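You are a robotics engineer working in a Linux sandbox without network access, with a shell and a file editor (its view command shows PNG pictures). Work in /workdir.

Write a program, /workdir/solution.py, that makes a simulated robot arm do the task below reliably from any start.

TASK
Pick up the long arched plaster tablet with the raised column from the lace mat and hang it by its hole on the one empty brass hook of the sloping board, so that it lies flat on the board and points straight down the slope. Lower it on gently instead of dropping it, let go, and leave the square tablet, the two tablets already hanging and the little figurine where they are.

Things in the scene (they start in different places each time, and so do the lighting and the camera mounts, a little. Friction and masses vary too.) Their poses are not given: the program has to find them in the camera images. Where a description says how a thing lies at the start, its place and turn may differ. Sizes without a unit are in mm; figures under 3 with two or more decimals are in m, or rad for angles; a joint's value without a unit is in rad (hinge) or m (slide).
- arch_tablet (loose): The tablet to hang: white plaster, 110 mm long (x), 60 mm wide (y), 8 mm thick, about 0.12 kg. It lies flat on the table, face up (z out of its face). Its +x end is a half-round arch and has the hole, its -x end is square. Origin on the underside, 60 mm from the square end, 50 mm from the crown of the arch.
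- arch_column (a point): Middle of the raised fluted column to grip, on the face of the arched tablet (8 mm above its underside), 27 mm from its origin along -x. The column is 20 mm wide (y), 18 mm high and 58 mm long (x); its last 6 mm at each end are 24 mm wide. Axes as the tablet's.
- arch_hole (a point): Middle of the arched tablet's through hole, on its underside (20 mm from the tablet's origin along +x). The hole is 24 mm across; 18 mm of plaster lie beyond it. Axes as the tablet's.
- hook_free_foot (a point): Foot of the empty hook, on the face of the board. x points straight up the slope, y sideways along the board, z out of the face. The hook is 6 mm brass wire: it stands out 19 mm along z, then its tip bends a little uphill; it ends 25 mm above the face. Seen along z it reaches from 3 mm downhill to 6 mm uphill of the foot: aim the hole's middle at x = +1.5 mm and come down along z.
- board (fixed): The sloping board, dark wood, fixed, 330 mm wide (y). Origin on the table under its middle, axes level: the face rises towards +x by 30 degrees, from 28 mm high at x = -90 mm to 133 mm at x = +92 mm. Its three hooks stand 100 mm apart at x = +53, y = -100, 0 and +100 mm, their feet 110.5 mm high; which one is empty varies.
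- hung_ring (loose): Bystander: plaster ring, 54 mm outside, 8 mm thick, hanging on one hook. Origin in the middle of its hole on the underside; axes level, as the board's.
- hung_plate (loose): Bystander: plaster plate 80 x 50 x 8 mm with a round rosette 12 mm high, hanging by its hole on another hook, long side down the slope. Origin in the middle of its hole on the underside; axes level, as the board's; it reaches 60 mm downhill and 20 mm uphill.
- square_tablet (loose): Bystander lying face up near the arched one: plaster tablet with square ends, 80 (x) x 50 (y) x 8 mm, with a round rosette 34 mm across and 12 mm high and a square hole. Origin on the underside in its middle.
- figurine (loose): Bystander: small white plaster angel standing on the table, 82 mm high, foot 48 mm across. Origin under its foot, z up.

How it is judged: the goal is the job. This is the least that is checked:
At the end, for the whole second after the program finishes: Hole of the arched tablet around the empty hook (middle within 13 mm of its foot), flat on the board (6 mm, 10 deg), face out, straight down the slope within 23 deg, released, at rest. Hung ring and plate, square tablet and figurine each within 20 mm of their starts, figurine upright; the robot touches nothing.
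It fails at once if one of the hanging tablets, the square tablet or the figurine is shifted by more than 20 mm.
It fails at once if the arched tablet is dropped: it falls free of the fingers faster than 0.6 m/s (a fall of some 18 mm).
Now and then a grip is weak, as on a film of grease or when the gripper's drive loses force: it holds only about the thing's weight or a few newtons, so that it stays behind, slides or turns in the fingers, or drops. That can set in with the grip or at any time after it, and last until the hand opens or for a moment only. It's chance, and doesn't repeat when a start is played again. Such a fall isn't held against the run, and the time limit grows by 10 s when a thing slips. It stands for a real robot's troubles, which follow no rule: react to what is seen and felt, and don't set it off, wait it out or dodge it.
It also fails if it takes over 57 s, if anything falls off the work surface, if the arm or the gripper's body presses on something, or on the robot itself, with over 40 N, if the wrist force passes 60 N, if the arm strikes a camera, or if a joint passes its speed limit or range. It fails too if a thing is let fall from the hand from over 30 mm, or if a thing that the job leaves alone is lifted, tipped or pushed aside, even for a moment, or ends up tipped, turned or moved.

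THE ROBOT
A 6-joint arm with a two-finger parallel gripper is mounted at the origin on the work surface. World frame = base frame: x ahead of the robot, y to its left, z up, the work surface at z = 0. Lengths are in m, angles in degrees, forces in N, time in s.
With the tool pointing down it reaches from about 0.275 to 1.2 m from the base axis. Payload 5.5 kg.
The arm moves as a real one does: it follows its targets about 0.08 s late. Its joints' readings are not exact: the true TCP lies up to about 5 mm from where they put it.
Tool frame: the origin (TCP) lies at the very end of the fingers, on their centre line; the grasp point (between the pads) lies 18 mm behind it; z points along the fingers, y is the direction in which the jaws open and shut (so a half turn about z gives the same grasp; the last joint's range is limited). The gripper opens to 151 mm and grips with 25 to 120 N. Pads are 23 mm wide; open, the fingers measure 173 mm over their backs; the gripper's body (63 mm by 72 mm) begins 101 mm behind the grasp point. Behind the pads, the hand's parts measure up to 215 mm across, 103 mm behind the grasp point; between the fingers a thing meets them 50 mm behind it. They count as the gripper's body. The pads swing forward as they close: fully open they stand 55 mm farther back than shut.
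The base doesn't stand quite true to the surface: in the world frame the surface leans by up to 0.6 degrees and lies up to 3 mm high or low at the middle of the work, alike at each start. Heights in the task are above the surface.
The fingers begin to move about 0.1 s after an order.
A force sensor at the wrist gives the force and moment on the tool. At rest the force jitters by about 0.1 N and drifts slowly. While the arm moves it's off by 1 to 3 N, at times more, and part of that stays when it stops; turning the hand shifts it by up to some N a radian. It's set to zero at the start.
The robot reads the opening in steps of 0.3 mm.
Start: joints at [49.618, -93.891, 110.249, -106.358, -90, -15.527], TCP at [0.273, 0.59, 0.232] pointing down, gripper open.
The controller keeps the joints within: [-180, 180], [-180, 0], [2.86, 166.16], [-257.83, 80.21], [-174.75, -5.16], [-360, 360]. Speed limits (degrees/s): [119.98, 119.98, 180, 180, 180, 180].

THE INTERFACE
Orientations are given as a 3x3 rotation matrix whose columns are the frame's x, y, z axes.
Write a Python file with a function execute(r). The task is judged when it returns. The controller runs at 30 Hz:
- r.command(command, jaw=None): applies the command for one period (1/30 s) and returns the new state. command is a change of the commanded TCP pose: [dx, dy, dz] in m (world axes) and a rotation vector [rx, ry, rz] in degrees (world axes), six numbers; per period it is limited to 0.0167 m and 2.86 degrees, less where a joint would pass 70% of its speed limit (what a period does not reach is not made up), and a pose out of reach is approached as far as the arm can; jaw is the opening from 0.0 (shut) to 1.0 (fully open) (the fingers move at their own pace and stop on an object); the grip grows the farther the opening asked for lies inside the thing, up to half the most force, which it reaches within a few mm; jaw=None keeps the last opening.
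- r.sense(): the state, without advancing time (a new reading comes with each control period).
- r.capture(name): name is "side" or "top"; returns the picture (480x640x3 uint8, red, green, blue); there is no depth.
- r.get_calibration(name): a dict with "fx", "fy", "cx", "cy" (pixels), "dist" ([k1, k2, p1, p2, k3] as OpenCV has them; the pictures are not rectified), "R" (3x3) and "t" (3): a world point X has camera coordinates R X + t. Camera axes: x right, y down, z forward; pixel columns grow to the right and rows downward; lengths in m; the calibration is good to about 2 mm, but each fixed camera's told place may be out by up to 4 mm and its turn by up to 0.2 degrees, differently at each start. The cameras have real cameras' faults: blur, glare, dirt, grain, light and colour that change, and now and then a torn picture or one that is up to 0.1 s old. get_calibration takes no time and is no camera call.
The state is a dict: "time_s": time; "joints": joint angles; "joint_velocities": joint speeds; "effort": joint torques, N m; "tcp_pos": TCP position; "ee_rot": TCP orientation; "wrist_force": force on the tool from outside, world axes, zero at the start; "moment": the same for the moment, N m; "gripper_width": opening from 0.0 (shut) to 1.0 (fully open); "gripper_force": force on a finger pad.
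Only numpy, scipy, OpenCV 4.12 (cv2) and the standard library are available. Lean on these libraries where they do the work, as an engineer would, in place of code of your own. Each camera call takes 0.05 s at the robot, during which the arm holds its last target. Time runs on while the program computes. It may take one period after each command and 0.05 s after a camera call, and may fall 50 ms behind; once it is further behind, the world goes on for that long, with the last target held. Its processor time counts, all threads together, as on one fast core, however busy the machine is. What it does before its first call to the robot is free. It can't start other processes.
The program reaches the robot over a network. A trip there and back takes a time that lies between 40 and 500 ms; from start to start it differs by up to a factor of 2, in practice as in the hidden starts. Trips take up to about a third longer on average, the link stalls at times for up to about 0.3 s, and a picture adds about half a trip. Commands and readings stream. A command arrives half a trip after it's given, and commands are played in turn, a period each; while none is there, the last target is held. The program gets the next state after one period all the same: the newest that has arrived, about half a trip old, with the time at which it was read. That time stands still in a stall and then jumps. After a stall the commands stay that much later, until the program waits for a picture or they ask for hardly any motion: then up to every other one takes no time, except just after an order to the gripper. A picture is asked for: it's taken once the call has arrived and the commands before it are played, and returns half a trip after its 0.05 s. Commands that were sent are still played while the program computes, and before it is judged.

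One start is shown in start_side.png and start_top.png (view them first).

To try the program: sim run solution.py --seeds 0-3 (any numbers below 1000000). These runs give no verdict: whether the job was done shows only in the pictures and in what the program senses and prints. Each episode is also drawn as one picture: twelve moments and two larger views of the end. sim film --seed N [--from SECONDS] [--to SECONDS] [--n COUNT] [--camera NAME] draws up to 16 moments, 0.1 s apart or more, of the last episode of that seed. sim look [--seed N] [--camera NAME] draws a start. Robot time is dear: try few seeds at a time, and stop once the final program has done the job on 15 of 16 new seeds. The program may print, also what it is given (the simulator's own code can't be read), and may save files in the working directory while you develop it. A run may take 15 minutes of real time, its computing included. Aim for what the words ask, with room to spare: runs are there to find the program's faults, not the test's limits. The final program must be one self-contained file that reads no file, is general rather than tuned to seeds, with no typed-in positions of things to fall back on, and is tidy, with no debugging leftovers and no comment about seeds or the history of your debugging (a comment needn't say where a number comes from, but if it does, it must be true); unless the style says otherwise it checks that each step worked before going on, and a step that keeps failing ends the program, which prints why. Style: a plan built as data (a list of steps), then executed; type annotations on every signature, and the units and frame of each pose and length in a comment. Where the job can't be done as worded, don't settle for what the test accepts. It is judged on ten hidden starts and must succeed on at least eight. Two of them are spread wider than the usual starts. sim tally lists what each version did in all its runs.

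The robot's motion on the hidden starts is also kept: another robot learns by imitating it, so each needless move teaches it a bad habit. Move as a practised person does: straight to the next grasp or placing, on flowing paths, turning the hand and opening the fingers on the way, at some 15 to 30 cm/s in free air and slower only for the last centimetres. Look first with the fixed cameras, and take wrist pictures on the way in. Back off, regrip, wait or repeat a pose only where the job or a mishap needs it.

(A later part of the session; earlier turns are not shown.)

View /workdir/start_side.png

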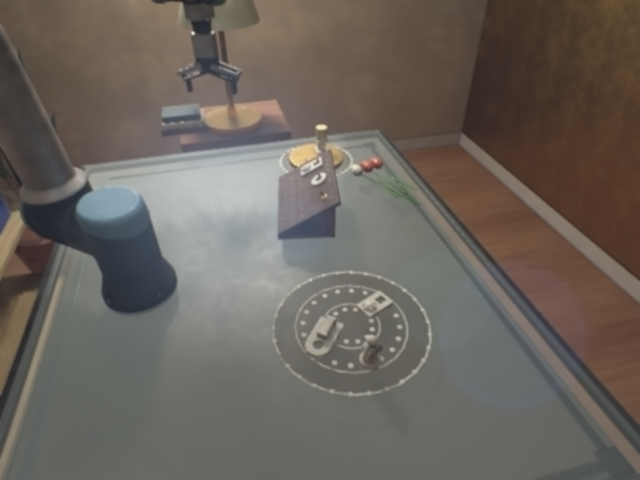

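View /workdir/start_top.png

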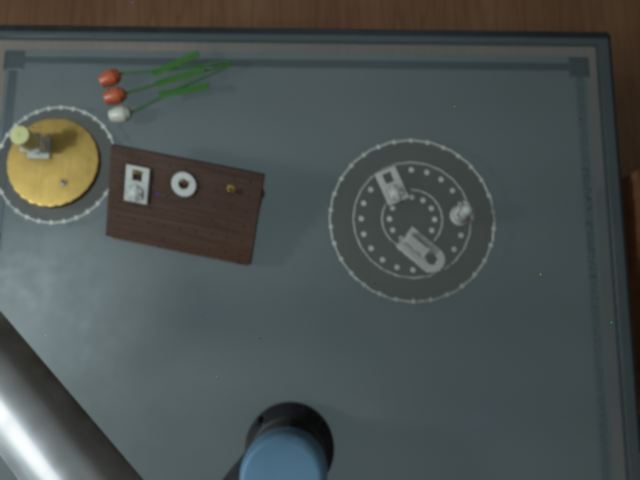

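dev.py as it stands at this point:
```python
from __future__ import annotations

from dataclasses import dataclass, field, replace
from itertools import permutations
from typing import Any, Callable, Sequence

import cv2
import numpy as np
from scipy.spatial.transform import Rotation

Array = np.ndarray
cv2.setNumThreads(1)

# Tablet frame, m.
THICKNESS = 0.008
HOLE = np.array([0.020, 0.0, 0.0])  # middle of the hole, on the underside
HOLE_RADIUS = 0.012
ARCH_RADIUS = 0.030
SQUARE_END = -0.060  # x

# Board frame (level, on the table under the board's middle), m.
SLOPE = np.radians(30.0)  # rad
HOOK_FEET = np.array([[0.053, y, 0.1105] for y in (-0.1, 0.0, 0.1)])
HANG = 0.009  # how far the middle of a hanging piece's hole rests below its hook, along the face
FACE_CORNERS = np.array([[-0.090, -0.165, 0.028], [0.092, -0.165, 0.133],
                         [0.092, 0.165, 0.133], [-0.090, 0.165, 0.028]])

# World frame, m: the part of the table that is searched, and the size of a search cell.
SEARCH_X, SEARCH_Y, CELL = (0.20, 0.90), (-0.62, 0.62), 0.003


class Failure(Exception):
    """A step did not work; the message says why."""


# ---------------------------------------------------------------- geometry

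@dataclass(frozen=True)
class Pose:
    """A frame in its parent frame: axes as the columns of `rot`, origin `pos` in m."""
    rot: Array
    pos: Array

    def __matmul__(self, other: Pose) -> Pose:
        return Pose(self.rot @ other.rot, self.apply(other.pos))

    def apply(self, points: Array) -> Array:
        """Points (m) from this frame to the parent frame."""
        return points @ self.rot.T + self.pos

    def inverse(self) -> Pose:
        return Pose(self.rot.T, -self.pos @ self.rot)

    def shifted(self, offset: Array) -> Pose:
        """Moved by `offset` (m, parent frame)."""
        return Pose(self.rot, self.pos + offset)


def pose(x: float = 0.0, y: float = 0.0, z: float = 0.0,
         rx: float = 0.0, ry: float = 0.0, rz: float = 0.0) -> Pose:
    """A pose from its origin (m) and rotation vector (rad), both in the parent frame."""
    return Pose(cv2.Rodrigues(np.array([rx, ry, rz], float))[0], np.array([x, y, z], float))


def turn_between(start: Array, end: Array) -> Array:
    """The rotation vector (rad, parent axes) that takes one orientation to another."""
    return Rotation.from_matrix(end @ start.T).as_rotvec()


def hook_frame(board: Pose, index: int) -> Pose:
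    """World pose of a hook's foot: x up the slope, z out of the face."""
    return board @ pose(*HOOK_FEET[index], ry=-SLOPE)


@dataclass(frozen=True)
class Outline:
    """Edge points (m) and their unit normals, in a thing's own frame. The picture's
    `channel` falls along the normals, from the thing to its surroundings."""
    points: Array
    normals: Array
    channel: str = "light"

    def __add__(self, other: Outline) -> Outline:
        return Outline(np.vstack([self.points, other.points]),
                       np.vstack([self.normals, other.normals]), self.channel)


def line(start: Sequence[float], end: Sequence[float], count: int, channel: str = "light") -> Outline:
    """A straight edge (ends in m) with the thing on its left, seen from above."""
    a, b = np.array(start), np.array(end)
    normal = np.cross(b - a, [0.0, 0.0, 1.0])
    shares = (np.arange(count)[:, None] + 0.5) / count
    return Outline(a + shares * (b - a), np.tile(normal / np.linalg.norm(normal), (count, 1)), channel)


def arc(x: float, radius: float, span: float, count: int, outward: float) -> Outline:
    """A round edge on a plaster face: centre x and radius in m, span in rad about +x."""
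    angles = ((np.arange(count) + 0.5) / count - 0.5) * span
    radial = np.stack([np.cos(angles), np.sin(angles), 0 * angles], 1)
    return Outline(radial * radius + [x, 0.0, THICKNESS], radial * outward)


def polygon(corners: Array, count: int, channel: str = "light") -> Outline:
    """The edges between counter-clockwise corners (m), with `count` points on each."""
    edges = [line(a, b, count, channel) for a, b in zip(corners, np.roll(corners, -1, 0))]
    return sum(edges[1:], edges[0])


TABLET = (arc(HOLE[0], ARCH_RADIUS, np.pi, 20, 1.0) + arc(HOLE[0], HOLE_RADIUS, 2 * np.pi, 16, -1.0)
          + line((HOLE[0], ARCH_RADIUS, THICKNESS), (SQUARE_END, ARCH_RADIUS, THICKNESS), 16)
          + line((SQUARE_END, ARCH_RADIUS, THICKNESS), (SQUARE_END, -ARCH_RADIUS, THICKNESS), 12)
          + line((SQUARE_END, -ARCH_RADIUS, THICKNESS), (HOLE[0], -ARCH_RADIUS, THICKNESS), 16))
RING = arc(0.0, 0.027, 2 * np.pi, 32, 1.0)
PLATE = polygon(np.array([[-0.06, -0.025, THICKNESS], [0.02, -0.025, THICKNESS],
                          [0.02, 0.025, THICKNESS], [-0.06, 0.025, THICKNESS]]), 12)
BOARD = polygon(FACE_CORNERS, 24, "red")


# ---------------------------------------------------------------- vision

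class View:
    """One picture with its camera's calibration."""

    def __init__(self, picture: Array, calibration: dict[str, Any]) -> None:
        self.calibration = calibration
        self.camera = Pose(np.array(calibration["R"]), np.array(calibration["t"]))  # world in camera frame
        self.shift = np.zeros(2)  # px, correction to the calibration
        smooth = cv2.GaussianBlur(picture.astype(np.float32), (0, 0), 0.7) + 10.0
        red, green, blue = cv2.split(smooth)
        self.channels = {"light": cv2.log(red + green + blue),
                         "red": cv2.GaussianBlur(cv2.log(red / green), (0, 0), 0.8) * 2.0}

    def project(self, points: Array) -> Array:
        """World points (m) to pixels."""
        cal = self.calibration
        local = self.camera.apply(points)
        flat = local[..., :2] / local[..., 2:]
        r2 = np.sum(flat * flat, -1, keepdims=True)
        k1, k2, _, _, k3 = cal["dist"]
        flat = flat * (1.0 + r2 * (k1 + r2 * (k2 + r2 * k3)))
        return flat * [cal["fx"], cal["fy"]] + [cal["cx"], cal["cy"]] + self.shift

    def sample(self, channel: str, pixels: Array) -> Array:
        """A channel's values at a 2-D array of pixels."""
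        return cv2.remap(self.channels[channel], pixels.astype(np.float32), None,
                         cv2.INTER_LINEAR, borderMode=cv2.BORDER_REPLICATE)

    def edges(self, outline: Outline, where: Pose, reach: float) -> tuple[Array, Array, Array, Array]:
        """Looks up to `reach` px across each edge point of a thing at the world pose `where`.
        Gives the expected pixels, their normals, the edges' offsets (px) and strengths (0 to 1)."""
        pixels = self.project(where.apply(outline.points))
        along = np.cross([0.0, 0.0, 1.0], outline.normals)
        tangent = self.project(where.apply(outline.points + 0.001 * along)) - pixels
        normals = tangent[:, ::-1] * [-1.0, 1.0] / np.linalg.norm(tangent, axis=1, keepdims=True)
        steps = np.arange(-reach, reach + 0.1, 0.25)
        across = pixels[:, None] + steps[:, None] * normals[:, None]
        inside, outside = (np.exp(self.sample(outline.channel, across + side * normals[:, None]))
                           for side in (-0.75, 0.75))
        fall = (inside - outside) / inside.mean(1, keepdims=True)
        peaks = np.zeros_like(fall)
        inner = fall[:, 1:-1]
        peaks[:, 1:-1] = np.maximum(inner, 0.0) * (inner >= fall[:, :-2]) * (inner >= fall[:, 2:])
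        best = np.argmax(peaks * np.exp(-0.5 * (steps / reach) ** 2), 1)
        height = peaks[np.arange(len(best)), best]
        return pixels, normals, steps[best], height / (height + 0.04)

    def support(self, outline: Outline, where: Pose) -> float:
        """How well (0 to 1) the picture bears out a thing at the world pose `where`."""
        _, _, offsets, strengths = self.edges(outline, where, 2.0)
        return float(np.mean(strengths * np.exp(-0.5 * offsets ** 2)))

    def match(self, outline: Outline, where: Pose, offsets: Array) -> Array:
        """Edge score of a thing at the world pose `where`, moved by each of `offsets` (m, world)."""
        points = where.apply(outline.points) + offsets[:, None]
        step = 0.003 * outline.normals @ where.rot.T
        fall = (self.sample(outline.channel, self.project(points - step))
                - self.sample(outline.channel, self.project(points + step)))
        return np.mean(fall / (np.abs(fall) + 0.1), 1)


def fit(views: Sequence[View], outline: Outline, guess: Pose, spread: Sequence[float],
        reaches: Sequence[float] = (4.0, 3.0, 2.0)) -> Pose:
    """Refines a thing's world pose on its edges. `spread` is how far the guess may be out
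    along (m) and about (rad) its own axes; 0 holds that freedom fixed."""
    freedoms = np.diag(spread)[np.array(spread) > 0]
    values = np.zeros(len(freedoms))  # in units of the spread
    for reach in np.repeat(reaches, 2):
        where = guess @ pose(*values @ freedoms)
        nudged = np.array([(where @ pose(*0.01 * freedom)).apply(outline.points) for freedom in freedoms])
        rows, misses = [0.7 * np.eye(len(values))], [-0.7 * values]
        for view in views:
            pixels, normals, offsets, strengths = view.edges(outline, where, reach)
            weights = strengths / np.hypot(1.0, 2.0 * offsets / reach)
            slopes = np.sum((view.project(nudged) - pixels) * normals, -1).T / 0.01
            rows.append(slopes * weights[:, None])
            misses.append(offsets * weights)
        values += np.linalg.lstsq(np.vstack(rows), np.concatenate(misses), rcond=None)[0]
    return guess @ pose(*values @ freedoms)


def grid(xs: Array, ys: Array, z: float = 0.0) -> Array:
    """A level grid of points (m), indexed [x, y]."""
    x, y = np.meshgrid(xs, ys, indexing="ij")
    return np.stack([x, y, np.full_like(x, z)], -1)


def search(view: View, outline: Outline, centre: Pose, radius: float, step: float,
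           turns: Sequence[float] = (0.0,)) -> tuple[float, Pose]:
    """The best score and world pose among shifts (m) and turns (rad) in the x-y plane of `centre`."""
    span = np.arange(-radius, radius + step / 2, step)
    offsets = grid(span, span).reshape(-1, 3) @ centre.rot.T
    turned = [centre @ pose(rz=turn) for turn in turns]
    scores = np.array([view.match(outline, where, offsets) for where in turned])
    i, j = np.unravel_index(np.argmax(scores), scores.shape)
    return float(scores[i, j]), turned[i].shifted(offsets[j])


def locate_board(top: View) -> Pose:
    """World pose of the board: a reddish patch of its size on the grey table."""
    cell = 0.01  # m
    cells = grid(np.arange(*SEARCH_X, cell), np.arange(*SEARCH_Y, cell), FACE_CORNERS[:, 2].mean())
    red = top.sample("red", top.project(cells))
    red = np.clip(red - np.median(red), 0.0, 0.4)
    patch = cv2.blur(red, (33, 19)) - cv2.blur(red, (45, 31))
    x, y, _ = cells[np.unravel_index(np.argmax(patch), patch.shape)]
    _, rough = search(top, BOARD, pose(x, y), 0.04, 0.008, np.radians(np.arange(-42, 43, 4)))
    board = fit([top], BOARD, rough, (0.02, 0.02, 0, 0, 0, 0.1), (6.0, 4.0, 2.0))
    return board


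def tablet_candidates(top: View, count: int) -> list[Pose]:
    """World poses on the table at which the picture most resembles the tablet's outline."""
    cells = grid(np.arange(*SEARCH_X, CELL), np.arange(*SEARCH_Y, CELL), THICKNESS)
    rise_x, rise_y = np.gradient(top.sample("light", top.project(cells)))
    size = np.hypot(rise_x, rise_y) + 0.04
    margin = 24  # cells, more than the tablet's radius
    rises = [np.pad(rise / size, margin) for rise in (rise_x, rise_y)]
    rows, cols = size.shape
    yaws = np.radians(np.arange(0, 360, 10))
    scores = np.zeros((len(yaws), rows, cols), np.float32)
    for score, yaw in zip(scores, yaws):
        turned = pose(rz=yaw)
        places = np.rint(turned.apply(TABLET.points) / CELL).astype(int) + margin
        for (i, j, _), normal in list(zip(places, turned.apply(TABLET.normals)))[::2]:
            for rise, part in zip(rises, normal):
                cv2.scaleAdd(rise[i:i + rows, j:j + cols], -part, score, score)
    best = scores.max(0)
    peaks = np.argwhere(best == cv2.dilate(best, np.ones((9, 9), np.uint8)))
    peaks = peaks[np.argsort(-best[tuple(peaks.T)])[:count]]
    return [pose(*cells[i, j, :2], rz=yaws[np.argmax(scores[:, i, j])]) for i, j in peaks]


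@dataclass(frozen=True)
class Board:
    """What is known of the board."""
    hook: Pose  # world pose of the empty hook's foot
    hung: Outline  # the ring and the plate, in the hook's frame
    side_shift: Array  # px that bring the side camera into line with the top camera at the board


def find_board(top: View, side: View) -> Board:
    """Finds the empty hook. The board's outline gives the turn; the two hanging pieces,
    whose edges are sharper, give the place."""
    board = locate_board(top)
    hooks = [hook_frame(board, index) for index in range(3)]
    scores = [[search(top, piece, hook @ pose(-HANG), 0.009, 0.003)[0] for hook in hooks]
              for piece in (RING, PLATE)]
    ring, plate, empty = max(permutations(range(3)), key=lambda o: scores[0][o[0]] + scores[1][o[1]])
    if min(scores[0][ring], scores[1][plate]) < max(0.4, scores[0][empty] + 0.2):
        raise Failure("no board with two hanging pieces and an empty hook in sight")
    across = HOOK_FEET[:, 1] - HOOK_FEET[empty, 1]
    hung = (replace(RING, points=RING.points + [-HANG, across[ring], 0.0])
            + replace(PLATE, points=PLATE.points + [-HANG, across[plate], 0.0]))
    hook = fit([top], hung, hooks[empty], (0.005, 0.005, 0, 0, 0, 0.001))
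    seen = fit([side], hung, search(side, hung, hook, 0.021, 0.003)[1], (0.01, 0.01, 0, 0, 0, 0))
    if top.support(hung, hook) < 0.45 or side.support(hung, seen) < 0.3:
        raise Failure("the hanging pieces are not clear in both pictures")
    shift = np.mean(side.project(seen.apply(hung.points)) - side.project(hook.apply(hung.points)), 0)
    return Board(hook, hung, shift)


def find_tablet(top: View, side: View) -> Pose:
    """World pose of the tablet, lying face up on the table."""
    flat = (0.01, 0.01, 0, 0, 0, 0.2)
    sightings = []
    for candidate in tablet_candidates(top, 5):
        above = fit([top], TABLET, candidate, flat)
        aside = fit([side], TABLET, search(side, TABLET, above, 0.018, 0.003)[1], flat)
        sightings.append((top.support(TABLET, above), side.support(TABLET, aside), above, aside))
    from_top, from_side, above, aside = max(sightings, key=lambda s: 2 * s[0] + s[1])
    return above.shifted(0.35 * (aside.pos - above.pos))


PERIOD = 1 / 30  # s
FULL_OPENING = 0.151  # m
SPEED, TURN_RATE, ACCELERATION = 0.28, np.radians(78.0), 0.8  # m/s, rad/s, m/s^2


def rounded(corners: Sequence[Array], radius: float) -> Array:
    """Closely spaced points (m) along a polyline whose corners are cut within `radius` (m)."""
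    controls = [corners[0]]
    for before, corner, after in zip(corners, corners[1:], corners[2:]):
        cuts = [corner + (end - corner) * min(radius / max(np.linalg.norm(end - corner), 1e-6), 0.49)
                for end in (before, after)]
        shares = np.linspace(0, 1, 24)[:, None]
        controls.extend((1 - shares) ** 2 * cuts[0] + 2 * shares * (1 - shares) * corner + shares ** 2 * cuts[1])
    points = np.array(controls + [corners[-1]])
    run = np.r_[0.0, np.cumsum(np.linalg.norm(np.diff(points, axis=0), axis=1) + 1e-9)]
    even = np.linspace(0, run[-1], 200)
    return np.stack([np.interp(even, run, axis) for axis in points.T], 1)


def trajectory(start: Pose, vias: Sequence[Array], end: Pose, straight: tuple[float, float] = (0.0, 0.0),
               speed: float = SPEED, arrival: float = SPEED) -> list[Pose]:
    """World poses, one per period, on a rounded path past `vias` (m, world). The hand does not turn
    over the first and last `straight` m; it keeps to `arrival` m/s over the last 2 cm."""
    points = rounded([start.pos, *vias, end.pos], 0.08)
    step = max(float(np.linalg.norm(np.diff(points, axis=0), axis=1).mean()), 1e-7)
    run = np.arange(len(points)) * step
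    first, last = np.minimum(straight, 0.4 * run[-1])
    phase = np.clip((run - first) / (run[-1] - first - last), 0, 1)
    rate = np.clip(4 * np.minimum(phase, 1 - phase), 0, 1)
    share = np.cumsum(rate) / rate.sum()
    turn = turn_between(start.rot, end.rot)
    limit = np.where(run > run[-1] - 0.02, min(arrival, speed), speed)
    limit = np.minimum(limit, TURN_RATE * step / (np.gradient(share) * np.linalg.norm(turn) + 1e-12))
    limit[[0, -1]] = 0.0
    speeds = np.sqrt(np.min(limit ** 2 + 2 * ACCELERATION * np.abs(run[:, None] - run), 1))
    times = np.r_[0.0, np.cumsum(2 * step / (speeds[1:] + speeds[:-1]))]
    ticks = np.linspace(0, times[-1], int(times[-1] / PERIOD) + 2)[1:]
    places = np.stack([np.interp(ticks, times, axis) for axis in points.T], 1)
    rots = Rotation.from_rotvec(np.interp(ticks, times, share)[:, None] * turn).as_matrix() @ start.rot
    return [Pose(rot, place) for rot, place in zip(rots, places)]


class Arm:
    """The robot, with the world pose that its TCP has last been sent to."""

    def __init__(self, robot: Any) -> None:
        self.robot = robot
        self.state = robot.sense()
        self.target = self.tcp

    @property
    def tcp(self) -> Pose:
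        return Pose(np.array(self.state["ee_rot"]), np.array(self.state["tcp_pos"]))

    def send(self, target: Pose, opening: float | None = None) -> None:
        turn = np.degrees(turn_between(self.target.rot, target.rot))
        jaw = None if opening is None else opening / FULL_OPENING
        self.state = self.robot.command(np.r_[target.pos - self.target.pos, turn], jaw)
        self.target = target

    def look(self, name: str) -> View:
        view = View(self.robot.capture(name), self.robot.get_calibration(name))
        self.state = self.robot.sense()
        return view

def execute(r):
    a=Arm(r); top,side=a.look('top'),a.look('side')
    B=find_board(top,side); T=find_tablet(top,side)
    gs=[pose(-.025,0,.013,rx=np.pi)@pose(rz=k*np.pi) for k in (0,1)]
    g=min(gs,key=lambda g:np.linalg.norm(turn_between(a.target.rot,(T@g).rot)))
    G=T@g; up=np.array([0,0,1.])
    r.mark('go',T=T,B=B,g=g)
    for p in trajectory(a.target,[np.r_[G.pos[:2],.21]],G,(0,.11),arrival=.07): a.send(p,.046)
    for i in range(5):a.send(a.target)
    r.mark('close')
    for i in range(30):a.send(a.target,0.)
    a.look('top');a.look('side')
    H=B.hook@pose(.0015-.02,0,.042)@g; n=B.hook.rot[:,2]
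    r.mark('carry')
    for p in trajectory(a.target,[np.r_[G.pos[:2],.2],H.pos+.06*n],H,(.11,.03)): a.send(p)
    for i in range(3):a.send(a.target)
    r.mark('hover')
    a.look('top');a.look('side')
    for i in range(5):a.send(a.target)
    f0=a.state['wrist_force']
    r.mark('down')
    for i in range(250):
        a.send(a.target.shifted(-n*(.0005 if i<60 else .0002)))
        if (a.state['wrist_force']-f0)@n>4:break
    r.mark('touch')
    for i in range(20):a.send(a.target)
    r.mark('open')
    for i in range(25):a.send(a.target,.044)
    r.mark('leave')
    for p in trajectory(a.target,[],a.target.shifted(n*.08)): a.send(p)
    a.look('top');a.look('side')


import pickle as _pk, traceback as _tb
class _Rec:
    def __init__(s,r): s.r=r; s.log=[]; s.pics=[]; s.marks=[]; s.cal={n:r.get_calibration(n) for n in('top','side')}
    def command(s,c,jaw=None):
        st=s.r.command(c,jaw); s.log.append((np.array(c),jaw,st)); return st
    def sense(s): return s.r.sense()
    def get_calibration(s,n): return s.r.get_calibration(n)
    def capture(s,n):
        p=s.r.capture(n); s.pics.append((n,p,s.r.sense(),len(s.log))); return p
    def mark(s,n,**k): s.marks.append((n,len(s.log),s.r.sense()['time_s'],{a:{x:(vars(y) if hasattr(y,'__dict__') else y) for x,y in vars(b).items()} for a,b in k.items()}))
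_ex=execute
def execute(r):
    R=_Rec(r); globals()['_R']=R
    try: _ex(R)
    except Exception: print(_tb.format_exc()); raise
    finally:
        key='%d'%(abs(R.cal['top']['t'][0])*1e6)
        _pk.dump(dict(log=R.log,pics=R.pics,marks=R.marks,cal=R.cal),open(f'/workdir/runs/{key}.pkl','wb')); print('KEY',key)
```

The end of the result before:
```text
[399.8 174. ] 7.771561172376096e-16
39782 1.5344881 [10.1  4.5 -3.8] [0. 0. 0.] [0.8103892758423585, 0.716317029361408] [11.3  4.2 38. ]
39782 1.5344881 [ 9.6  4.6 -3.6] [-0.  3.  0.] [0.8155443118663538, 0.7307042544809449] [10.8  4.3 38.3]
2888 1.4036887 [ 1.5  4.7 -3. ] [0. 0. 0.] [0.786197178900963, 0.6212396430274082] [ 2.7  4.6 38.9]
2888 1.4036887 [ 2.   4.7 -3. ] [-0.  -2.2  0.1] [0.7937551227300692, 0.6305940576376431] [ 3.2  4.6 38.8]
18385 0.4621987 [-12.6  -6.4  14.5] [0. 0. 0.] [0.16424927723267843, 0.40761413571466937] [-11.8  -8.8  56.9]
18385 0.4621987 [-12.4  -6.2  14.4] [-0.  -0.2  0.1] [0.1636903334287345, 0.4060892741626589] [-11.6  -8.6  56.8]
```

```bash
cd /workdir; cat > solution.py <<'E'
"""Hangs the arched plaster tablet on the empty hook of the sloping board.

Both fixed cameras find the tablet and the hook. The arm grips the tablet's column and carries it
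above the hook, where one more pair of pictures shows the hole relative to the hook, free of the
cameras' and the arm's errors. The tablet is then lowered until it is felt to touch the board.

Lengths are in m, angles in rad, forces in N and times in s. The world frame is the robot's base.
"""
from __future__ import annotations

from collections import Counter
from dataclasses import dataclass, replace
from itertools import permutations
from typing import Any, Callable, Sequence

import cv2
import numpy as np
from scipy.spatial.transform import Rotation

Array = np.ndarray
cv2.setNumThreads(1)

# Tablet frame, m.
THICKNESS = 0.008
HOLE = np.array([0.020, 0.0, 0.0])  # middle of the hole, on the underside
HOLE_RADIUS = 0.012
ARCH_RADIUS = 0.030
SQUARE_END = -0.060  # x
GRIP_POINT = np.array([-0.026, 0.0, 0.014])  # where the TCP goes: the finger tips clear the face

# Board frame (level, on the table under the board's middle), m.
HOOK_FEET = np.array([[0.053, y, 0.1105] for y in (-0.1, 0.0, 0.1)])
FACE_CORNERS = np.array([[-0.090, -0.165, 0.028], [0.092, -0.165, 0.133],
                         [0.092, 0.165, 0.133], [-0.090, 0.165, 0.028]])
SLOPE = np.radians(30.0)  # rad

# Hook frame (at its foot, x up the slope, z out of the face): places of a hole's middle, m.
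RESTING = np.array([-0.009, 0.0, 0.0])  # hanging on the hook
HOVER = np.array([0.0015, 0.0, 0.052])  # where the hole is looked at
ABOVE_TIP = np.array([0.0015, 0.0, 0.030])
BELOW_TIP = np.array([0.0015, 0.0, 0.016])
NEAR_FACE = np.array([-0.004, 0.0, 0.003])  # from here the face is felt for

# World frame, m.
SEARCH_X, SEARCH_Y = (0.15, 0.90), (-0.62, 0.62)  # the part of the table that is searched
TRAVEL_HEIGHT = 0.20  # TCP height that takes the tablet over the board and the figurine

# The robot.
PERIOD = 1 / 30  # s
FULL_OPENING = 0.151  # m
OPEN, TOUCHING, FIRM = 0.048, 0.022, 0.013  # m, openings asked for around the column
EMPTY = 0.009  # m, an opening under this means that nothing is held
EASE = 0.0038  # m, added to the opening of a firm grip for a light one
WEAK_GRIP = 25.0  # N on a pad
WRIST_LENGTH, SHOULDER_OFFSET = 0.400, 0.174  # m, TCP to wrist centre; arm's plane to base axis
SPEED, ACCELERATION = 0.28, 0.8  # m/s, m/s^2
TURN_RATE, BASE_RATE, WRIST_RATE = np.radians([80.0, 65.0, 105.0])  # rad/s


class Failure(Exception):
    """A step did not work; the message says why."""


class Lost(Failure):
    """The tablet is not in the fingers."""


# ---------------------------------------------------------------- geometry

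@dataclass(frozen=True)
class Pose:
    """A frame in its parent frame: axes as the columns of `rot`, origin `pos` in m."""
    rot: Array
    pos: Array

    def __matmul__(self, other: Pose) -> Pose:
        return Pose(self.rot @ other.rot, self.apply(other.pos))

    def apply(self, points: Array) -> Array:
        """Points (m) from this frame to the parent frame."""
        return points @ self.rot.T + self.pos

    def inverse(self) -> Pose:
        """The parent frame in this frame."""
        return Pose(self.rot.T, -self.pos @ self.rot)

    def shifted(self, offset: Array) -> Pose:
        """Moved by `offset` (m, parent frame)."""
        return Pose(self.rot, self.pos + offset)


def pose(x: float = 0.0, y: float = 0.0, z: float = 0.0,
         rx: float = 0.0, ry: float = 0.0, rz: float = 0.0) -> Pose:
    """A pose from its origin (m) and rotation vector (rad), both in the parent frame."""
    return Pose(cv2.Rodrigues(np.array([rx, ry, rz], float))[0], np.array([x, y, z], float))


def turn_between(start: Array, end: Array) -> Array:
    """The rotation vector (rad, parent axes) that takes one orientation to another."""
    return Rotation.from_matrix(end @ start.T).as_rotvec()


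def tilt_and_spin(start: Array, end: Array) -> tuple[Array, float]:
    """Splits a change of orientation into the tilt of the z axis (rotation vector, rad, parent
    axes) and the spin about that axis (rad)."""
    tilt = Rotation.align_vectors(end[:, 2], start[:, 2])[0]
    rest = (tilt.as_matrix() @ start).T @ end
    return tilt.as_rotvec(), float(np.arctan2(rest[1, 0], rest[0, 0]))


def grid(xs: Array, ys: Array, z: float = 0.0) -> Array:
    """A level grid of points (m, in the frame of the arguments), indexed [x, y]."""
    x, y = np.meshgrid(xs, ys, indexing="ij")
    return np.stack([x, y, np.full_like(x, z)], -1)


@dataclass(frozen=True)
class Outline:
    """Edge points (m) and their unit normals, in a thing's own frame. The picture's
    `channel` falls along the normals, from the thing to its surroundings."""
    points: Array
    normals: Array
    channel: str = "light"

    def __add__(self, other: Outline) -> Outline:
        return Outline(np.vstack([self.points, other.points]),
                       np.vstack([self.normals, other.normals]), self.channel)


def path_outline(corners: Array, count: int, channel: str = "light") -> Outline:
    """Straight edges through counter-clockwise corners (m, own frame), `count` points on each."""
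    runs = np.diff(corners, axis=0)
    shares = (np.arange(count)[:, None] + 0.5) / count
    normals = np.cross(runs, [0.0, 0.0, 1.0])
    return Outline((corners[:-1, None] + shares * runs[:, None]).reshape(-1, 3),
                   np.repeat(normals / np.linalg.norm(normals, axis=1, keepdims=True), count, 0), channel)


def face_edges(corners: Sequence[tuple[float, float]], count: int) -> Outline:
    """Straight edges of a plaster face, through counter-clockwise x-y corners (m, own frame)."""
    return path_outline(np.array([(x, y, THICKNESS) for x, y in corners]), count)


def face_arc(x: float, radius: float, span: float, count: int, outward: float) -> Outline:
    """A round edge of a plaster face: centre x and radius (m, own frame), span (rad) about +x."""
    angles = ((np.arange(count) + 0.5) / count - 0.5) * span
    radial = np.stack([np.cos(angles), np.sin(angles), np.zeros(count)], 1)
    return Outline(radial * radius + [x, 0.0, THICKNESS], radial * outward)


TABLET = (face_arc(HOLE[0], ARCH_RADIUS, np.pi, 20, 1.0) + face_arc(HOLE[0], HOLE_RADIUS, 2 * np.pi, 16, -1.0)
          + face_edges([(HOLE[0], ARCH_RADIUS), (SQUARE_END, ARCH_RADIUS),
                        (SQUARE_END, -ARCH_RADIUS), (HOLE[0], -ARCH_RADIUS)], 14))
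BEYOND_FINGERS = TABLET.points[:, 0] > -0.005
ARCH = Outline(TABLET.points[BEYOND_FINGERS], TABLET.normals[BEYOND_FINGERS])
RING = face_arc(0.0, 0.027, 2 * np.pi, 32, 1.0)
PLATE = face_edges([(-0.06, -0.025), (0.02, -0.025), (0.02, 0.025), (-0.06, 0.025), (-0.06, -0.025)], 12)
BOARD = path_outline(FACE_CORNERS[[0, 1, 2, 3, 0]], 24, "red")


# ---------------------------------------------------------------- vision

class View:
    """One picture with its camera's calibration, corrected by `shift` (px)."""

    def __init__(self, picture: Array, calibration: dict[str, Any]) -> None:
        self.calibration = calibration
        self.world = Pose(np.array(calibration["R"]), np.array(calibration["t"]))  # in the camera frame
        self.shift = np.zeros(2)
        red, green, blue = cv2.split(cv2.GaussianBlur(picture.astype(np.float32), (0, 0), 0.7) + 10.0)
        self.channels = {"light": cv2.log(red + green + blue),
                         "red": 2.0 * cv2.GaussianBlur(cv2.log(red / green), (0, 0), 0.8)}

    def project(self, points: Array) -> Array:
        """World points (m) to pixels."""
        cal = self.calibration
        local = self.world.apply(points.reshape(-1, 3))
        x, y = local[:, 0] / local[:, 2], local[:, 1] / local[:, 2]
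        r2 = x * x + y * y
        k1, k2, p1, p2, k3 = cal["dist"]
        scale = 1.0 + r2 * (k1 + r2 * (k2 + r2 * k3)) + 2.0 * (p1 * y + p2 * x)
        pixels = np.stack([cal["fx"] * (x * scale + p2 * r2) + cal["cx"] + self.shift[0],
                           cal["fy"] * (y * scale + p1 * r2) + cal["cy"] + self.shift[1]], -1)
        return pixels.reshape(*points.shape[:-1], 2)

    def sample(self, channel: str, pixels: Array) -> Array:
        """A channel's values at a 2-D array of pixels."""
        return cv2.remap(self.channels[channel], pixels.astype(np.float32), None,
                         cv2.INTER_LINEAR, borderMode=cv2.BORDER_REPLICATE)

    def edges(self, outline: Outline, where: Pose, reach: float) -> tuple[Array, Array, Array, Array]:
        """Looks up to `reach` px across each edge point of a thing at the world pose `where`.
        Gives the expected pixels, their normals, the edges' offsets (px) and strengths (0 to 1)."""
        pixels = self.project(where.apply(outline.points))
        along = np.cross([0.0, 0.0, 1.0], outline.normals)
        tangent = self.project(where.apply(outline.points + 0.001 * along)) - pixels
        normals = tangent[:, ::-1] * [-1.0, 1.0] / np.linalg.norm(tangent, axis=1, keepdims=True)
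        steps = np.arange(-reach, reach + 0.1, 0.25)
        across = pixels[:, None] + steps[:, None] * normals[:, None]
        inside, outside = (np.exp(self.sample(outline.channel, across + side * normals[:, None]))
                           for side in (-0.75, 0.75))
        fall = (inside - outside) / inside.mean(1, keepdims=True)
        inner = fall[:, 1:-1]
        peaks = np.maximum(inner, 0.0) * (inner >= fall[:, :-2]) * (inner >= fall[:, 2:])
        best = np.argmax(peaks * np.exp(-0.5 * (steps[1:-1] / reach) ** 2), 1)
        height = peaks[np.arange(len(best)), best]
        return pixels, normals, steps[1:-1][best], height / (height + 0.04)

    def support(self, outline: Outline, where: Pose) -> float:
        """How well (0 to 1) the picture bears out a thing at the world pose `where`."""
        _, _, offsets, strengths = self.edges(outline, where, 2.0)
        return float(np.mean(strengths * np.exp(-0.5 * offsets ** 2)))

    def match(self, outline: Outline, where: Pose, offsets: Array) -> Array:
        """Edge score (-1 to 1) of a thing at the world pose `where`, moved by each of `offsets` (m, world)."""
        points = where.apply(outline.points) + offsets[:, None]
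        step = 0.003 * outline.normals @ where.rot.T
        fall = (self.sample(outline.channel, self.project(points - step))
                - self.sample(outline.channel, self.project(points + step)))
        return np.mean(fall / (np.abs(fall) + 0.1), 1)

    def discrepancy(self, outline: Outline, seen: Pose, taken: Pose) -> Array:
        """The shift (px) that makes a thing seen at one world pose appear to be at the other."""
        pixels = [self.project(where.apply(outline.points)) for where in (seen, taken)]
        return self.shift + np.mean(pixels[0] - pixels[1], 0)


def search(views: Sequence[View], outline: Outline, guesses: Sequence[Pose], radius: float,
           step: float = 0.003, depth: float = 0.0) -> tuple[float, Pose]:
    """The best edge score and world pose among the guesses, each shifted in steps of `step` (m)
    by up to `radius` (m) along its x and y and up to `depth` (m) along its z."""
    across, up = (np.arange(-extent, extent + step / 2, step) for extent in (radius, depth))
    shifts = np.stack(np.meshgrid(across, across, up), -1).reshape(-1, 3)
    scores = np.array([np.mean([view.match(outline, guess, shifts @ guess.rot.T) for view in views], 0)
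                       for guess in guesses])
    i, j = np.unravel_index(np.argmax(scores), scores.shape)
    return float(scores[i, j]), guesses[i] @ pose(*shifts[j])


def fit(views: Sequence[View], outline: Outline, guess: Pose, spread: Sequence[float],
        reaches: Sequence[float] = (3.0, 2.0)) -> Pose:
    """Refines a thing's world pose on edges within `reaches` (px). `spread` is how far the guess
    may be out along (m) and about (rad) its own axes; 0 holds that freedom fixed."""
    freedoms = np.diag(spread)[np.array(spread) > 0]
    values = np.zeros(len(freedoms))  # in units of the spread
    for reach in np.repeat(reaches, 3):
        where = guess @ pose(*values @ freedoms)
        nudged = np.array([(where @ pose(*0.01 * freedom)).apply(outline.points) for freedom in freedoms])
        rows, misses = [0.7 * np.eye(len(values))], [-0.7 * values]
        for view in views:
            pixels, normals, offsets, strengths = view.edges(outline, where, reach)
            weights = strengths / np.hypot(1.0, 2.0 * offsets / reach)
            slopes = np.sum((view.project(nudged) - pixels) * normals, -1).T / 0.01
            rows.append(slopes * weights[:, None])
            misses.append(offsets * weights)
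        values += np.linalg.lstsq(np.vstack(rows), np.concatenate(misses), rcond=None)[0]
    return guess @ pose(*values @ freedoms)


@dataclass(frozen=True)
class Board:
    """The board and its empty hook."""
    base: Pose  # world pose of the board frame
    hook: Pose  # world pose of the empty hook's frame
    shifts: tuple[Array, Array]  # px that bring the top and the side camera into line at the board


def find_board(top: View, side: View) -> Board:
    """Finds the board as a reddish patch on the grey table. Its outline gives its turn; the two
    hanging pieces, whose edges are sharper, give its place and tell which hook is empty."""
    cells = grid(np.arange(*SEARCH_X, 0.01), np.arange(*SEARCH_Y, 0.01), FACE_CORNERS[:, 2].mean())
    red = top.sample("red", top.project(cells))
    red = np.clip(red - np.median(red), 0.0, 0.4)
    patch = cv2.blur(red, (33, 19)) - cv2.blur(red, (45, 31))
    x, y, _ = cells[np.unravel_index(np.argmax(patch), patch.shape)]
    guesses = [pose(x, y, rz=yaw) for yaw in np.radians(np.arange(-44, 45, 4))]
    base = fit([top], BOARD, search([top], BOARD, guesses, 0.04, 0.008)[1], (0.02, 0.02, 0, 0, 0, 0.1), (6.0, 3.0))

    hooks = [base @ pose(*foot, ry=-SLOPE) for foot in HOOK_FEET]
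    rings, plates = ([search([top], piece, [hook @ pose(*RESTING)], 0.009)[0] for hook in hooks]
                     for piece in (RING, PLATE))
    ring, plate, empty = max(permutations(range(3)), key=lambda order: rings[order[0]] + plates[order[1]])
    if min(rings[ring], plates[plate]) < max(0.35, rings[empty] + 0.1):
        raise Failure("no board with two hanging pieces and an empty hook is in sight")
    holes = HOOK_FEET - HOOK_FEET[empty] + RESTING  # m, in the empty hook's frame
    hung = replace(RING, points=RING.points + holes[ring]) + replace(PLATE, points=PLATE.points + holes[plate])

    slide = (0.01, 0.01, 0, 0, 0, 0)
    above = fit([top], hung, hooks[empty], slide)
    aside = fit([side], hung, search([side], hung, [above], 0.024)[1], slide)
    if top.support(hung, above) < 0.45 or side.support(hung, aside) < 0.3:
        raise Failure("the hanging pieces are not clear in both pictures")
    hook = above.shifted([0.45, 0.2, 0.0] * (aside.pos - above.pos))
    return Board(base.shifted(hook.pos - hooks[empty].pos), hook,
                 (top.discrepancy(hung, above, hook), side.discrepancy(hung, aside, hook)))


def tablet_candidates(view: View, plane: Pose, xs: tuple[float, float], ys: tuple[float, float]) -> list[Pose]:
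    """World poses at which a picture most resembles the tablet lying on the x-y plane of the world
    pose `plane`, within the ranges `xs` and `ys` (m, in that frame)."""
    cell, margin = 0.003, 24  # m; cells, more than the tablet's radius
    cells = grid(np.arange(*xs, cell), np.arange(*ys, cell), THICKNESS)
    rises = np.gradient(view.sample("light", view.project(plane.apply(cells))))
    rises = [np.pad(rise / (np.hypot(*rises) + 0.04), margin) for rise in rises]
    rows, cols = cells.shape[:2]
    yaws = np.radians(np.arange(0, 360, 10))
    scores = np.zeros((len(yaws), rows, cols), np.float32)
    for score, yaw in zip(scores, yaws):
        turned = pose(rz=yaw)
        places = np.rint(turned.apply(TABLET.points[::2]) / cell).astype(int) + margin
        for (i, j, _), normal in zip(places, turned.apply(TABLET.normals[::2])):
            for rise, part in zip(rises, normal):
                cv2.scaleAdd(rise[i:i + rows, j:j + cols], -part, score, score)
    best = scores.max(0)
    peaks = np.argwhere(best == cv2.dilate(best, np.ones((9, 9), np.uint8)))
    peaks = peaks[np.argsort(-best[tuple(peaks.T)])[:6]]
    return [plane @ pose(*cells[i, j, :2], rz=yaws[np.argmax(scores[:, i, j])]) for i, j in peaks]


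FLAT = (0.01, 0.01, 0, 0, 0, 0.2)  # the freedoms of a tablet that lies on a known plane, m and rad


def find_tablet(top: View, side: View) -> tuple[Pose, tuple[Array, Array]]:
    """World pose of the tablet lying on the table, and the shifts (px) that bring the top and
    the side camera into line there."""
    sightings = []
    for candidate in tablet_candidates(top, pose(), SEARCH_X, SEARCH_Y):
        above = fit([top], TABLET, candidate, FLAT)
        aside = fit([side], TABLET, search([side], TABLET, [above], 0.018)[1], FLAT)
        sightings.append((0.65 * top.support(TABLET, above) + 0.35 * side.support(TABLET, aside), above, aside))
    support, above, aside = max(sightings, key=lambda sighting: sighting[0])
    if support < 0.52:
        raise Failure("the arched tablet is not in sight")
    tablet = above.shifted([0.45, 0.3, 0.0] * (aside.pos - above.pos))
    return tablet, (top.discrepancy(TABLET, above, tablet), side.discrepancy(TABLET, aside, tablet))


def find_held(views: Sequence[View], expected: Pose) -> Pose:
    """World pose of the tablet in the fingers, where it may have slid or turned about the jaws' axis."""
    pivot = pose(*GRIP_POINT) @ pose(z=0.006)
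    for pitches in ([0.0], np.radians(np.arange(-40, 41, 10))):
        guesses = [expected @ pivot @ pose(ry=pitch) @ pivot.inverse() for pitch in pitches]
        _, rough = search(views, ARCH, guesses, 0.016, 0.004, 0.012)
        tablet = fit(views, ARCH, rough, (0.005, 0.005, 0.005, 0, 0.15, 0))
        top, side = (view.support(ARCH, tablet) for view in views)
        if top > 0.6 and side > 0.4:
            return tablet
    raise Failure("the tablet's hole is not clear in both pictures")


def hangs(hook: Pose, tablet: Pose) -> bool:
    """Whether the tablet hangs properly on the hook (both as world poses)."""
    local = hook.inverse() @ tablet
    tilt, spin = tilt_and_spin(np.eye(3), local.rot)
    hole = local.apply(HOLE)
    return bool(np.linalg.norm(hole[:2]) < 0.0135 and hole[2] < 0.006
                and np.linalg.norm(tilt) < np.radians(9) and abs(spin) < np.radians(15))


# ---------------------------------------------------------------- motion

def rounded(corners: Sequence[Array], radius: float) -> tuple[Array, Array]:
    """Evenly spaced points along a polyline (m, world) whose corners are cut within `radius` (m),
    and the distance (m) run at each."""
    shares = np.linspace(0, 1, 24)[:, None]
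    points = [corners[0]]
    for before, corner, after in zip(corners, corners[1:], corners[2:]):
        first, last = (corner + (end - corner) * min(radius / (np.linalg.norm(end - corner) + 1e-9), 0.49)
                       for end in (before, after))
        points.extend((1 - shares) ** 2 * first + 2 * shares * (1 - shares) * corner + shares ** 2 * last)
    points = np.array(points + [corners[-1]])
    run = np.r_[0.0, np.cumsum(np.linalg.norm(np.diff(points, axis=0), axis=1) + 1e-7)]
    even = np.linspace(0, run[-1], 200)
    return np.stack([np.interp(even, run, axis) for axis in points.T], 1), even


def base_angle(places: Array, rots: Array) -> Array:
    """The base joint's angle (rad) for TCP places (m, world) and orientations."""
    x, y, _ = (places - WRIST_LENGTH * rots[..., 2]).T
    return np.arctan2(y, x) - np.arcsin(np.minimum(SHOULDER_OFFSET / np.hypot(x, y), 1.0))


def trajectory(start: Pose, vias: Sequence[Array], end: Pose, straight: tuple[float, float] = (0.0, 0.0),
               limits: Sequence[tuple[float, float]] = ()) -> list[Pose]:
    """World poses of the TCP, one per period, on a rounded path past `vias` (m, world). The hand does
    not turn over the first and last `straight` m. Each of `limits` is a distance (m) before the end
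    and the speed (m/s) to keep to from there on."""
    points, run = rounded([start.pos, *vias, end.pos], 0.08)
    step, length = run[1], run[-1]
    first, last = np.minimum(straight, 0.4 * length)
    phase = (run - first) / (length - first - last)
    share = np.cumsum(np.clip(4 * np.minimum(phase, 1 - phase), 0, 1))
    share /= share[-1]
    tilt, spin = tilt_and_spin(start.rot, end.rot)

    def turned(shares: Array) -> Array:
        return (Rotation.from_rotvec(np.outer(shares, tilt)) * Rotation.from_matrix(start.rot)
                * Rotation.from_rotvec(np.outer(shares, [0.0, 0.0, spin]))).as_matrix()

    turns, swings = np.gradient(share), np.gradient(base_angle(points, turned(share)))
    least_times = np.max([turns * np.hypot(np.linalg.norm(tilt), spin) / TURN_RATE, np.abs(swings) / BASE_RATE,
                          np.abs(turns * spin + swings) / WRIST_RATE, np.full(len(run), step / SPEED)], 0)
    limit = step / least_times
    for distance, speed in limits:
        limit = np.where(run >= length - distance, np.minimum(limit, speed), limit)
    limit[[0, -1]] = 0.0
    speeds = np.sqrt(np.min(limit ** 2 + 2 * ACCELERATION * np.abs(run[:, None] - run), 1))
    times = np.r_[0.0, np.cumsum(2 * step / (speeds[1:] + speeds[:-1]))]
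    ticks = np.linspace(0, times[-1], int(times[-1] / PERIOD) + 2)[1:]
    places = np.stack([np.interp(ticks, times, axis) for axis in points.T], 1)
    return [Pose(rot, place) for rot, place in zip(turned(np.interp(ticks, times, share)), places)]


class Arm:
    """The robot, with the world pose that its TCP was last sent to."""

    def __init__(self, robot: Any) -> None:
        self.robot = robot
        self.state = robot.sense()
        self.target = self.tcp

    @property
    def tcp(self) -> Pose:
        """World pose of the TCP, as last read."""
        return Pose(np.array(self.state["ee_rot"]), np.array(self.state["tcp_pos"]))

    @property
    def opening(self) -> float:
        """The fingers' opening (m)."""
        return self.state["gripper_width"] * FULL_OPENING

    @property
    def force(self) -> Array:
        """Force on the tool (N, world axes)."""
        return np.array(self.state["wrist_force"])

    def send(self, target: Pose, opening: float | None = None) -> None:
        """One period towards a world pose of the TCP and, if given, an opening (m)."""
        turn = np.degrees(turn_between(self.target.rot, target.rot))
        jaw = None if opening is None else opening / FULL_OPENING
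        self.state = self.robot.command(np.r_[target.pos - self.target.pos, turn], jaw)
        self.target = target

    def follow(self, path: Sequence[Pose], opening: float | None = None,
               watch: Callable[[], None] = lambda: None) -> None:
        """Sends world poses of the TCP in turn; `watch` may raise a Failure after each."""
        for target in path:
            self.send(target, opening)
            watch()

    def wait_for(self, condition: Callable[[], bool], timeout: float) -> bool:
        """Holds still until the condition is met or `timeout` (s) has passed."""
        for _ in range(round(timeout / PERIOD)):
            if condition():
                return True
            self.send(self.target)
        return condition()

    def look(self, shifts: tuple[Array, Array] | None = None) -> tuple[View, View]:
        """Takes the top and the side picture, corrected by `shifts` (px)."""
        top, side = (View(self.robot.capture(name), self.robot.get_calibration(name)) for name in ("top", "side"))
        if shifts is not None:
            top.shift, side.shift = shifts
        self.state = self.robot.sense()
        return top, side

    def halt(self) -> None:
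        """Lets the arm come to rest."""
        self.follow([self.target] * 5)


# ---------------------------------------------------------------- the job

class Job:
    """The steps of the job and what they learn. A step raises a Failure if it did not work."""

    board: Board
    table_shifts: tuple[Array, Array]  # px that bring the cameras into line on the mat
    tablet: Pose  # world pose where it was last seen lying
    held: Pose  # the tablet in the tool frame

    def __init__(self, robot: Any) -> None:
        self.arm = Arm(robot)
        self.home = self.arm.tcp  # world pose from which the arm hides nothing

    def hand_for(self, hole: Array) -> Pose:
        """World pose of the TCP that holds the tablet along the hook's axes, its hole at `hole` (m, hook frame)."""
        return self.board.hook @ pose(*hole - HOLE) @ self.held.inverse()

    def check_held(self) -> None:
        """Raises Lost once the fingers have closed on nothing."""
        if self.arm.opening < EMPTY:
            raise Lost("the tablet slipped out of the fingers")

    def survey(self) -> None:
        """Finds the empty hook and the tablet."""
        top, side = self.arm.look()
        self.board = find_board(top, side)
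        self.tablet, self.table_shifts = find_tablet(top, side)

    def reach(self) -> None:
        """Brings the open fingers down on either side of the column."""
        arm, start = self.arm, self.arm.target
        to_hang = tilt_and_spin(self.tablet.rot, self.board.hook.rot)[1]

        def cost(grasp: Pose) -> float:
            spin = tilt_and_spin(start.rot, grasp.rot)[1]
            last_joint = np.radians(arm.state["joints"][5]) + spin - to_hang
            return abs(spin) + 10.0 * (abs(last_joint) > 1.5 * np.pi)

        grasp = min((self.tablet @ pose(*GRIP_POINT, rx=np.pi) @ pose(rz=half) for half in (0.0, np.pi)), key=cost)
        self.held = grasp.inverse() @ self.tablet
        up = self.tablet.rot[:, 2]
        if np.linalg.norm(np.cross(start.pos - grasp.pos, up)) < 0.02:
            vias = [grasp.pos + up * max(0.03, 0.5 * (start.pos - grasp.pos) @ up)]
        else:
            vias = [grasp.pos + up * max(0.08, (TRAVEL_HEIGHT - grasp.pos[2]) / up[2])]
            if start.pos[2] < TRAVEL_HEIGHT - 0.03:
                vias.insert(0, np.r_[start.pos[:2], TRAVEL_HEIGHT])
        arm.follow(trajectory(start, vias, grasp, (0.0, 0.11), [(0.02, 0.07)]), OPEN)

    def grip(self) -> None:
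        """Closes on the column and checks that it is held firmly."""
        arm = self.arm
        for opening in np.r_[np.full(4, TOUCHING), np.linspace(TOUCHING, FIRM, 6)]:
            arm.send(arm.target, opening)
        firm = arm.wait_for(lambda: arm.state["gripper_force"] > 1.6 * WEAK_GRIP, 0.8)
        if not firm:
            raise Failure(f"the grip is weak ({arm.state['gripper_force']:.0f} N)")

    def carry(self) -> None:
        """Lifts the tablet and brings its hole above the hook."""
        arm, start, hover = self.arm, self.arm.target, self.hand_for(HOVER)
        up = self.tablet.rot[:, 2]
        vias = [start.pos + up * max(0.06, (TRAVEL_HEIGHT - start.pos[2]) / up[2]),
                hover.pos + 0.045 * self.board.hook.rot[:, 2]]
        arm.follow(trajectory(start, vias, hover, (0.10, 0.02), [(0.01, 0.1)]), 0.0, self.check_held)

    def aim(self) -> None:
        """Sees where the hole really is, relative to the hook."""
        arm = self.arm
        arm.halt()
        views = arm.look(self.board.shifts)
        self.check_held()
        arm.target = arm.tcp
        tablet = find_held(views, arm.tcp @ self.held)
        print("HELD", np.round(((arm.tcp @ self.held).inverse().apply(tablet.apply(HOLE)) - HOLE) * 1e3, 1), np.round(np.degrees(turn_between(self.board.hook.rot, tablet.rot) @ tablet.rot), 1), [round(v.support(ARCH, tablet), 2) for v in views])
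        self.held = arm.tcp.inverse() @ tablet

    def lower(self) -> None:
        """Threads the hole over the hook and sets the tablet down on the face. The grip is eased on
        the way, so that the tablet gives in the fingers rather than being pressed."""
        arm, out = self.arm, self.board.hook.rot[:, 2]
        free, light = arm.force, arm.opening + EASE
        near = self.hand_for(NEAR_FACE)

        def height() -> float:
            return self.board.hook.inverse().apply((arm.tcp @ self.held).apply(HOLE))[2]

        def watch() -> None:
            self.check_held()
            if (arm.force - free) @ out > 6.0 and height() > 0.008:
                raise Failure("the tablet met the hook")

        vias = [self.hand_for(hole).pos for hole in (ABOVE_TIP + [0, 0, 0.008], BELOW_TIP - [0, 0, 0.006])]
        arm.follow(trajectory(arm.target, vias, near, (0.0, 0.03), [(0.06, 0.08), (0.03, 0.04), (0.004, 0.015)]), light, watch)
        for _ in range(90):
            self.check_held()
            if (arm.force - free) @ out > 2.5:
                print("TOUCH", round(height() * 1e3, 1))
                return
            if height() < -0.005:
                break
            if (arm.tcp.pos - arm.target.pos) @ out < 0.002:
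                arm.send(arm.target.shifted(-0.005 * PERIOD * out))
            else:
                arm.send(arm.target)
        raise Failure("the board was not felt")

    def release(self) -> None:
        """Opens the fingers."""
        arm = self.arm
        arm.send(arm.target, OPEN - 0.008)
        if not arm.wait_for(lambda: arm.opening > TOUCHING + 0.004, 1.5):
            raise Failure("the fingers did not open")

    def withdraw(self) -> None:
        """Backs straight out from the board."""
        start = self.arm.target
        self.arm.follow(trajectory(start, [], start.shifted(0.07 * self.board.hook.rot[:, 2])))

    def inspect(self) -> None:
        """Checks in the pictures that the tablet hangs on the hook."""
        views = self.arm.look(self.board.shifts)
        tablet = find_held(views, self.board.hook @ pose(*RESTING - HOLE))
        tablet = fit(views, ARCH, tablet, (0.005, 0.005, 0.005, 0, 0.05, 0.2))
        local = self.board.hook.inverse() @ tablet
        print("END", np.round(local.apply(HOLE) * 1e3, 1), np.round(np.degrees(turn_between(np.eye(3), local.rot)), 1))
        if not hangs(self.board.hook, tablet):
            raise Lost("the tablet does not hang on the hook")


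def execute(r: Any) -> None:
    job = Job(r)
    for step in (Job.survey, Job.reach, Job.grip, Job.carry, Job.aim, Job.lower, Job.release, Job.withdraw, Job.inspect):
        r.mark(step.__name__)
        try:
            step(job)
        except Failure as e:
            print(step.__name__, e)
            if step is Job.grip: continue
            r.mark('fail'); job.arm.follow([job.arm.target]*15); job.arm.look()
            return
E
cat solution.py rec.py > dev.py; sim run dev.py --seeds 0-3
```

```text
seed 0: ran (15.49 s, 0.18 s of it while the program computed)
  peaks (forces smoothed over 0.04 s; joint_speed as a share of its limit): {'wrist_N': 58.85, 'joint_speed': 0.58}
  printed:
    HELD [ 6.7  3.5 -4.8] [-0.   3.9  0. ] [0.81, 0.77]
    TOUCH 0.7
    END [-8.9  0.4 -0.1] [ 0.  -0.7 -0.5]
    KEY 39782
seed 1: ran (14.79 s, 0.17 s of it while the program computed)
  peaks (forces smoothed over 0.04 s; joint_speed as a share of its limit): {'wrist_N': 25.95, 'joint_speed': 0.59}
  printed:
    HELD [7.3 6.3 2.3] [ 0.  -1.6 -0. ] [0.79, 0.63]
    TOUCH -2.6
    END [-9.5 -1.3 -0. ] [-0.   3.4 -0.3]
    KEY 18385
seed 2: ran (13.82 s, 0.17 s of it while the program computed)
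  peaks (forces smoothed over 0.04 s; joint_speed as a share of its limit): {'wrist_N': 33.59, 'joint_speed': 0.37}
  printed:
    HELD [ 1.1  5.3 -1.8] [-0.  -1.2  0. ] [0.81, 0.64]
    TOUCH -1.3
    END [-9.4  0.1 -0.7] [-0.  -0.5  0.4]
    KEY 2888
seed 3: ran (14.55 s, 0.13 s of it while the program computed)
  peaks (forces smoothed over 0.04 s; joint_speed as a share of its limit): {'wrist_N': 36.46, 'joint_speed': 0.46}
  printed:
    HELD [ 8.1 -0.4  0.8] [ 0.  -1.7 -0. ] [0.81, 0.77]
    TOUCH -1.4
    END [-9.1 -1.8  1.5] [-0.   0.   0.5]
    KEY 34602
seed 0 drawn, picture: /workdir/pics/film_19_0.png
seed 1 drawn, picture: /workdir/pics/film_19_1.png
seed 2 drawn, picture: /workdir/pics/film_19_2.png
seed 3 drawn, picture: /workdir/pics/film_19_3.png
4 run
```

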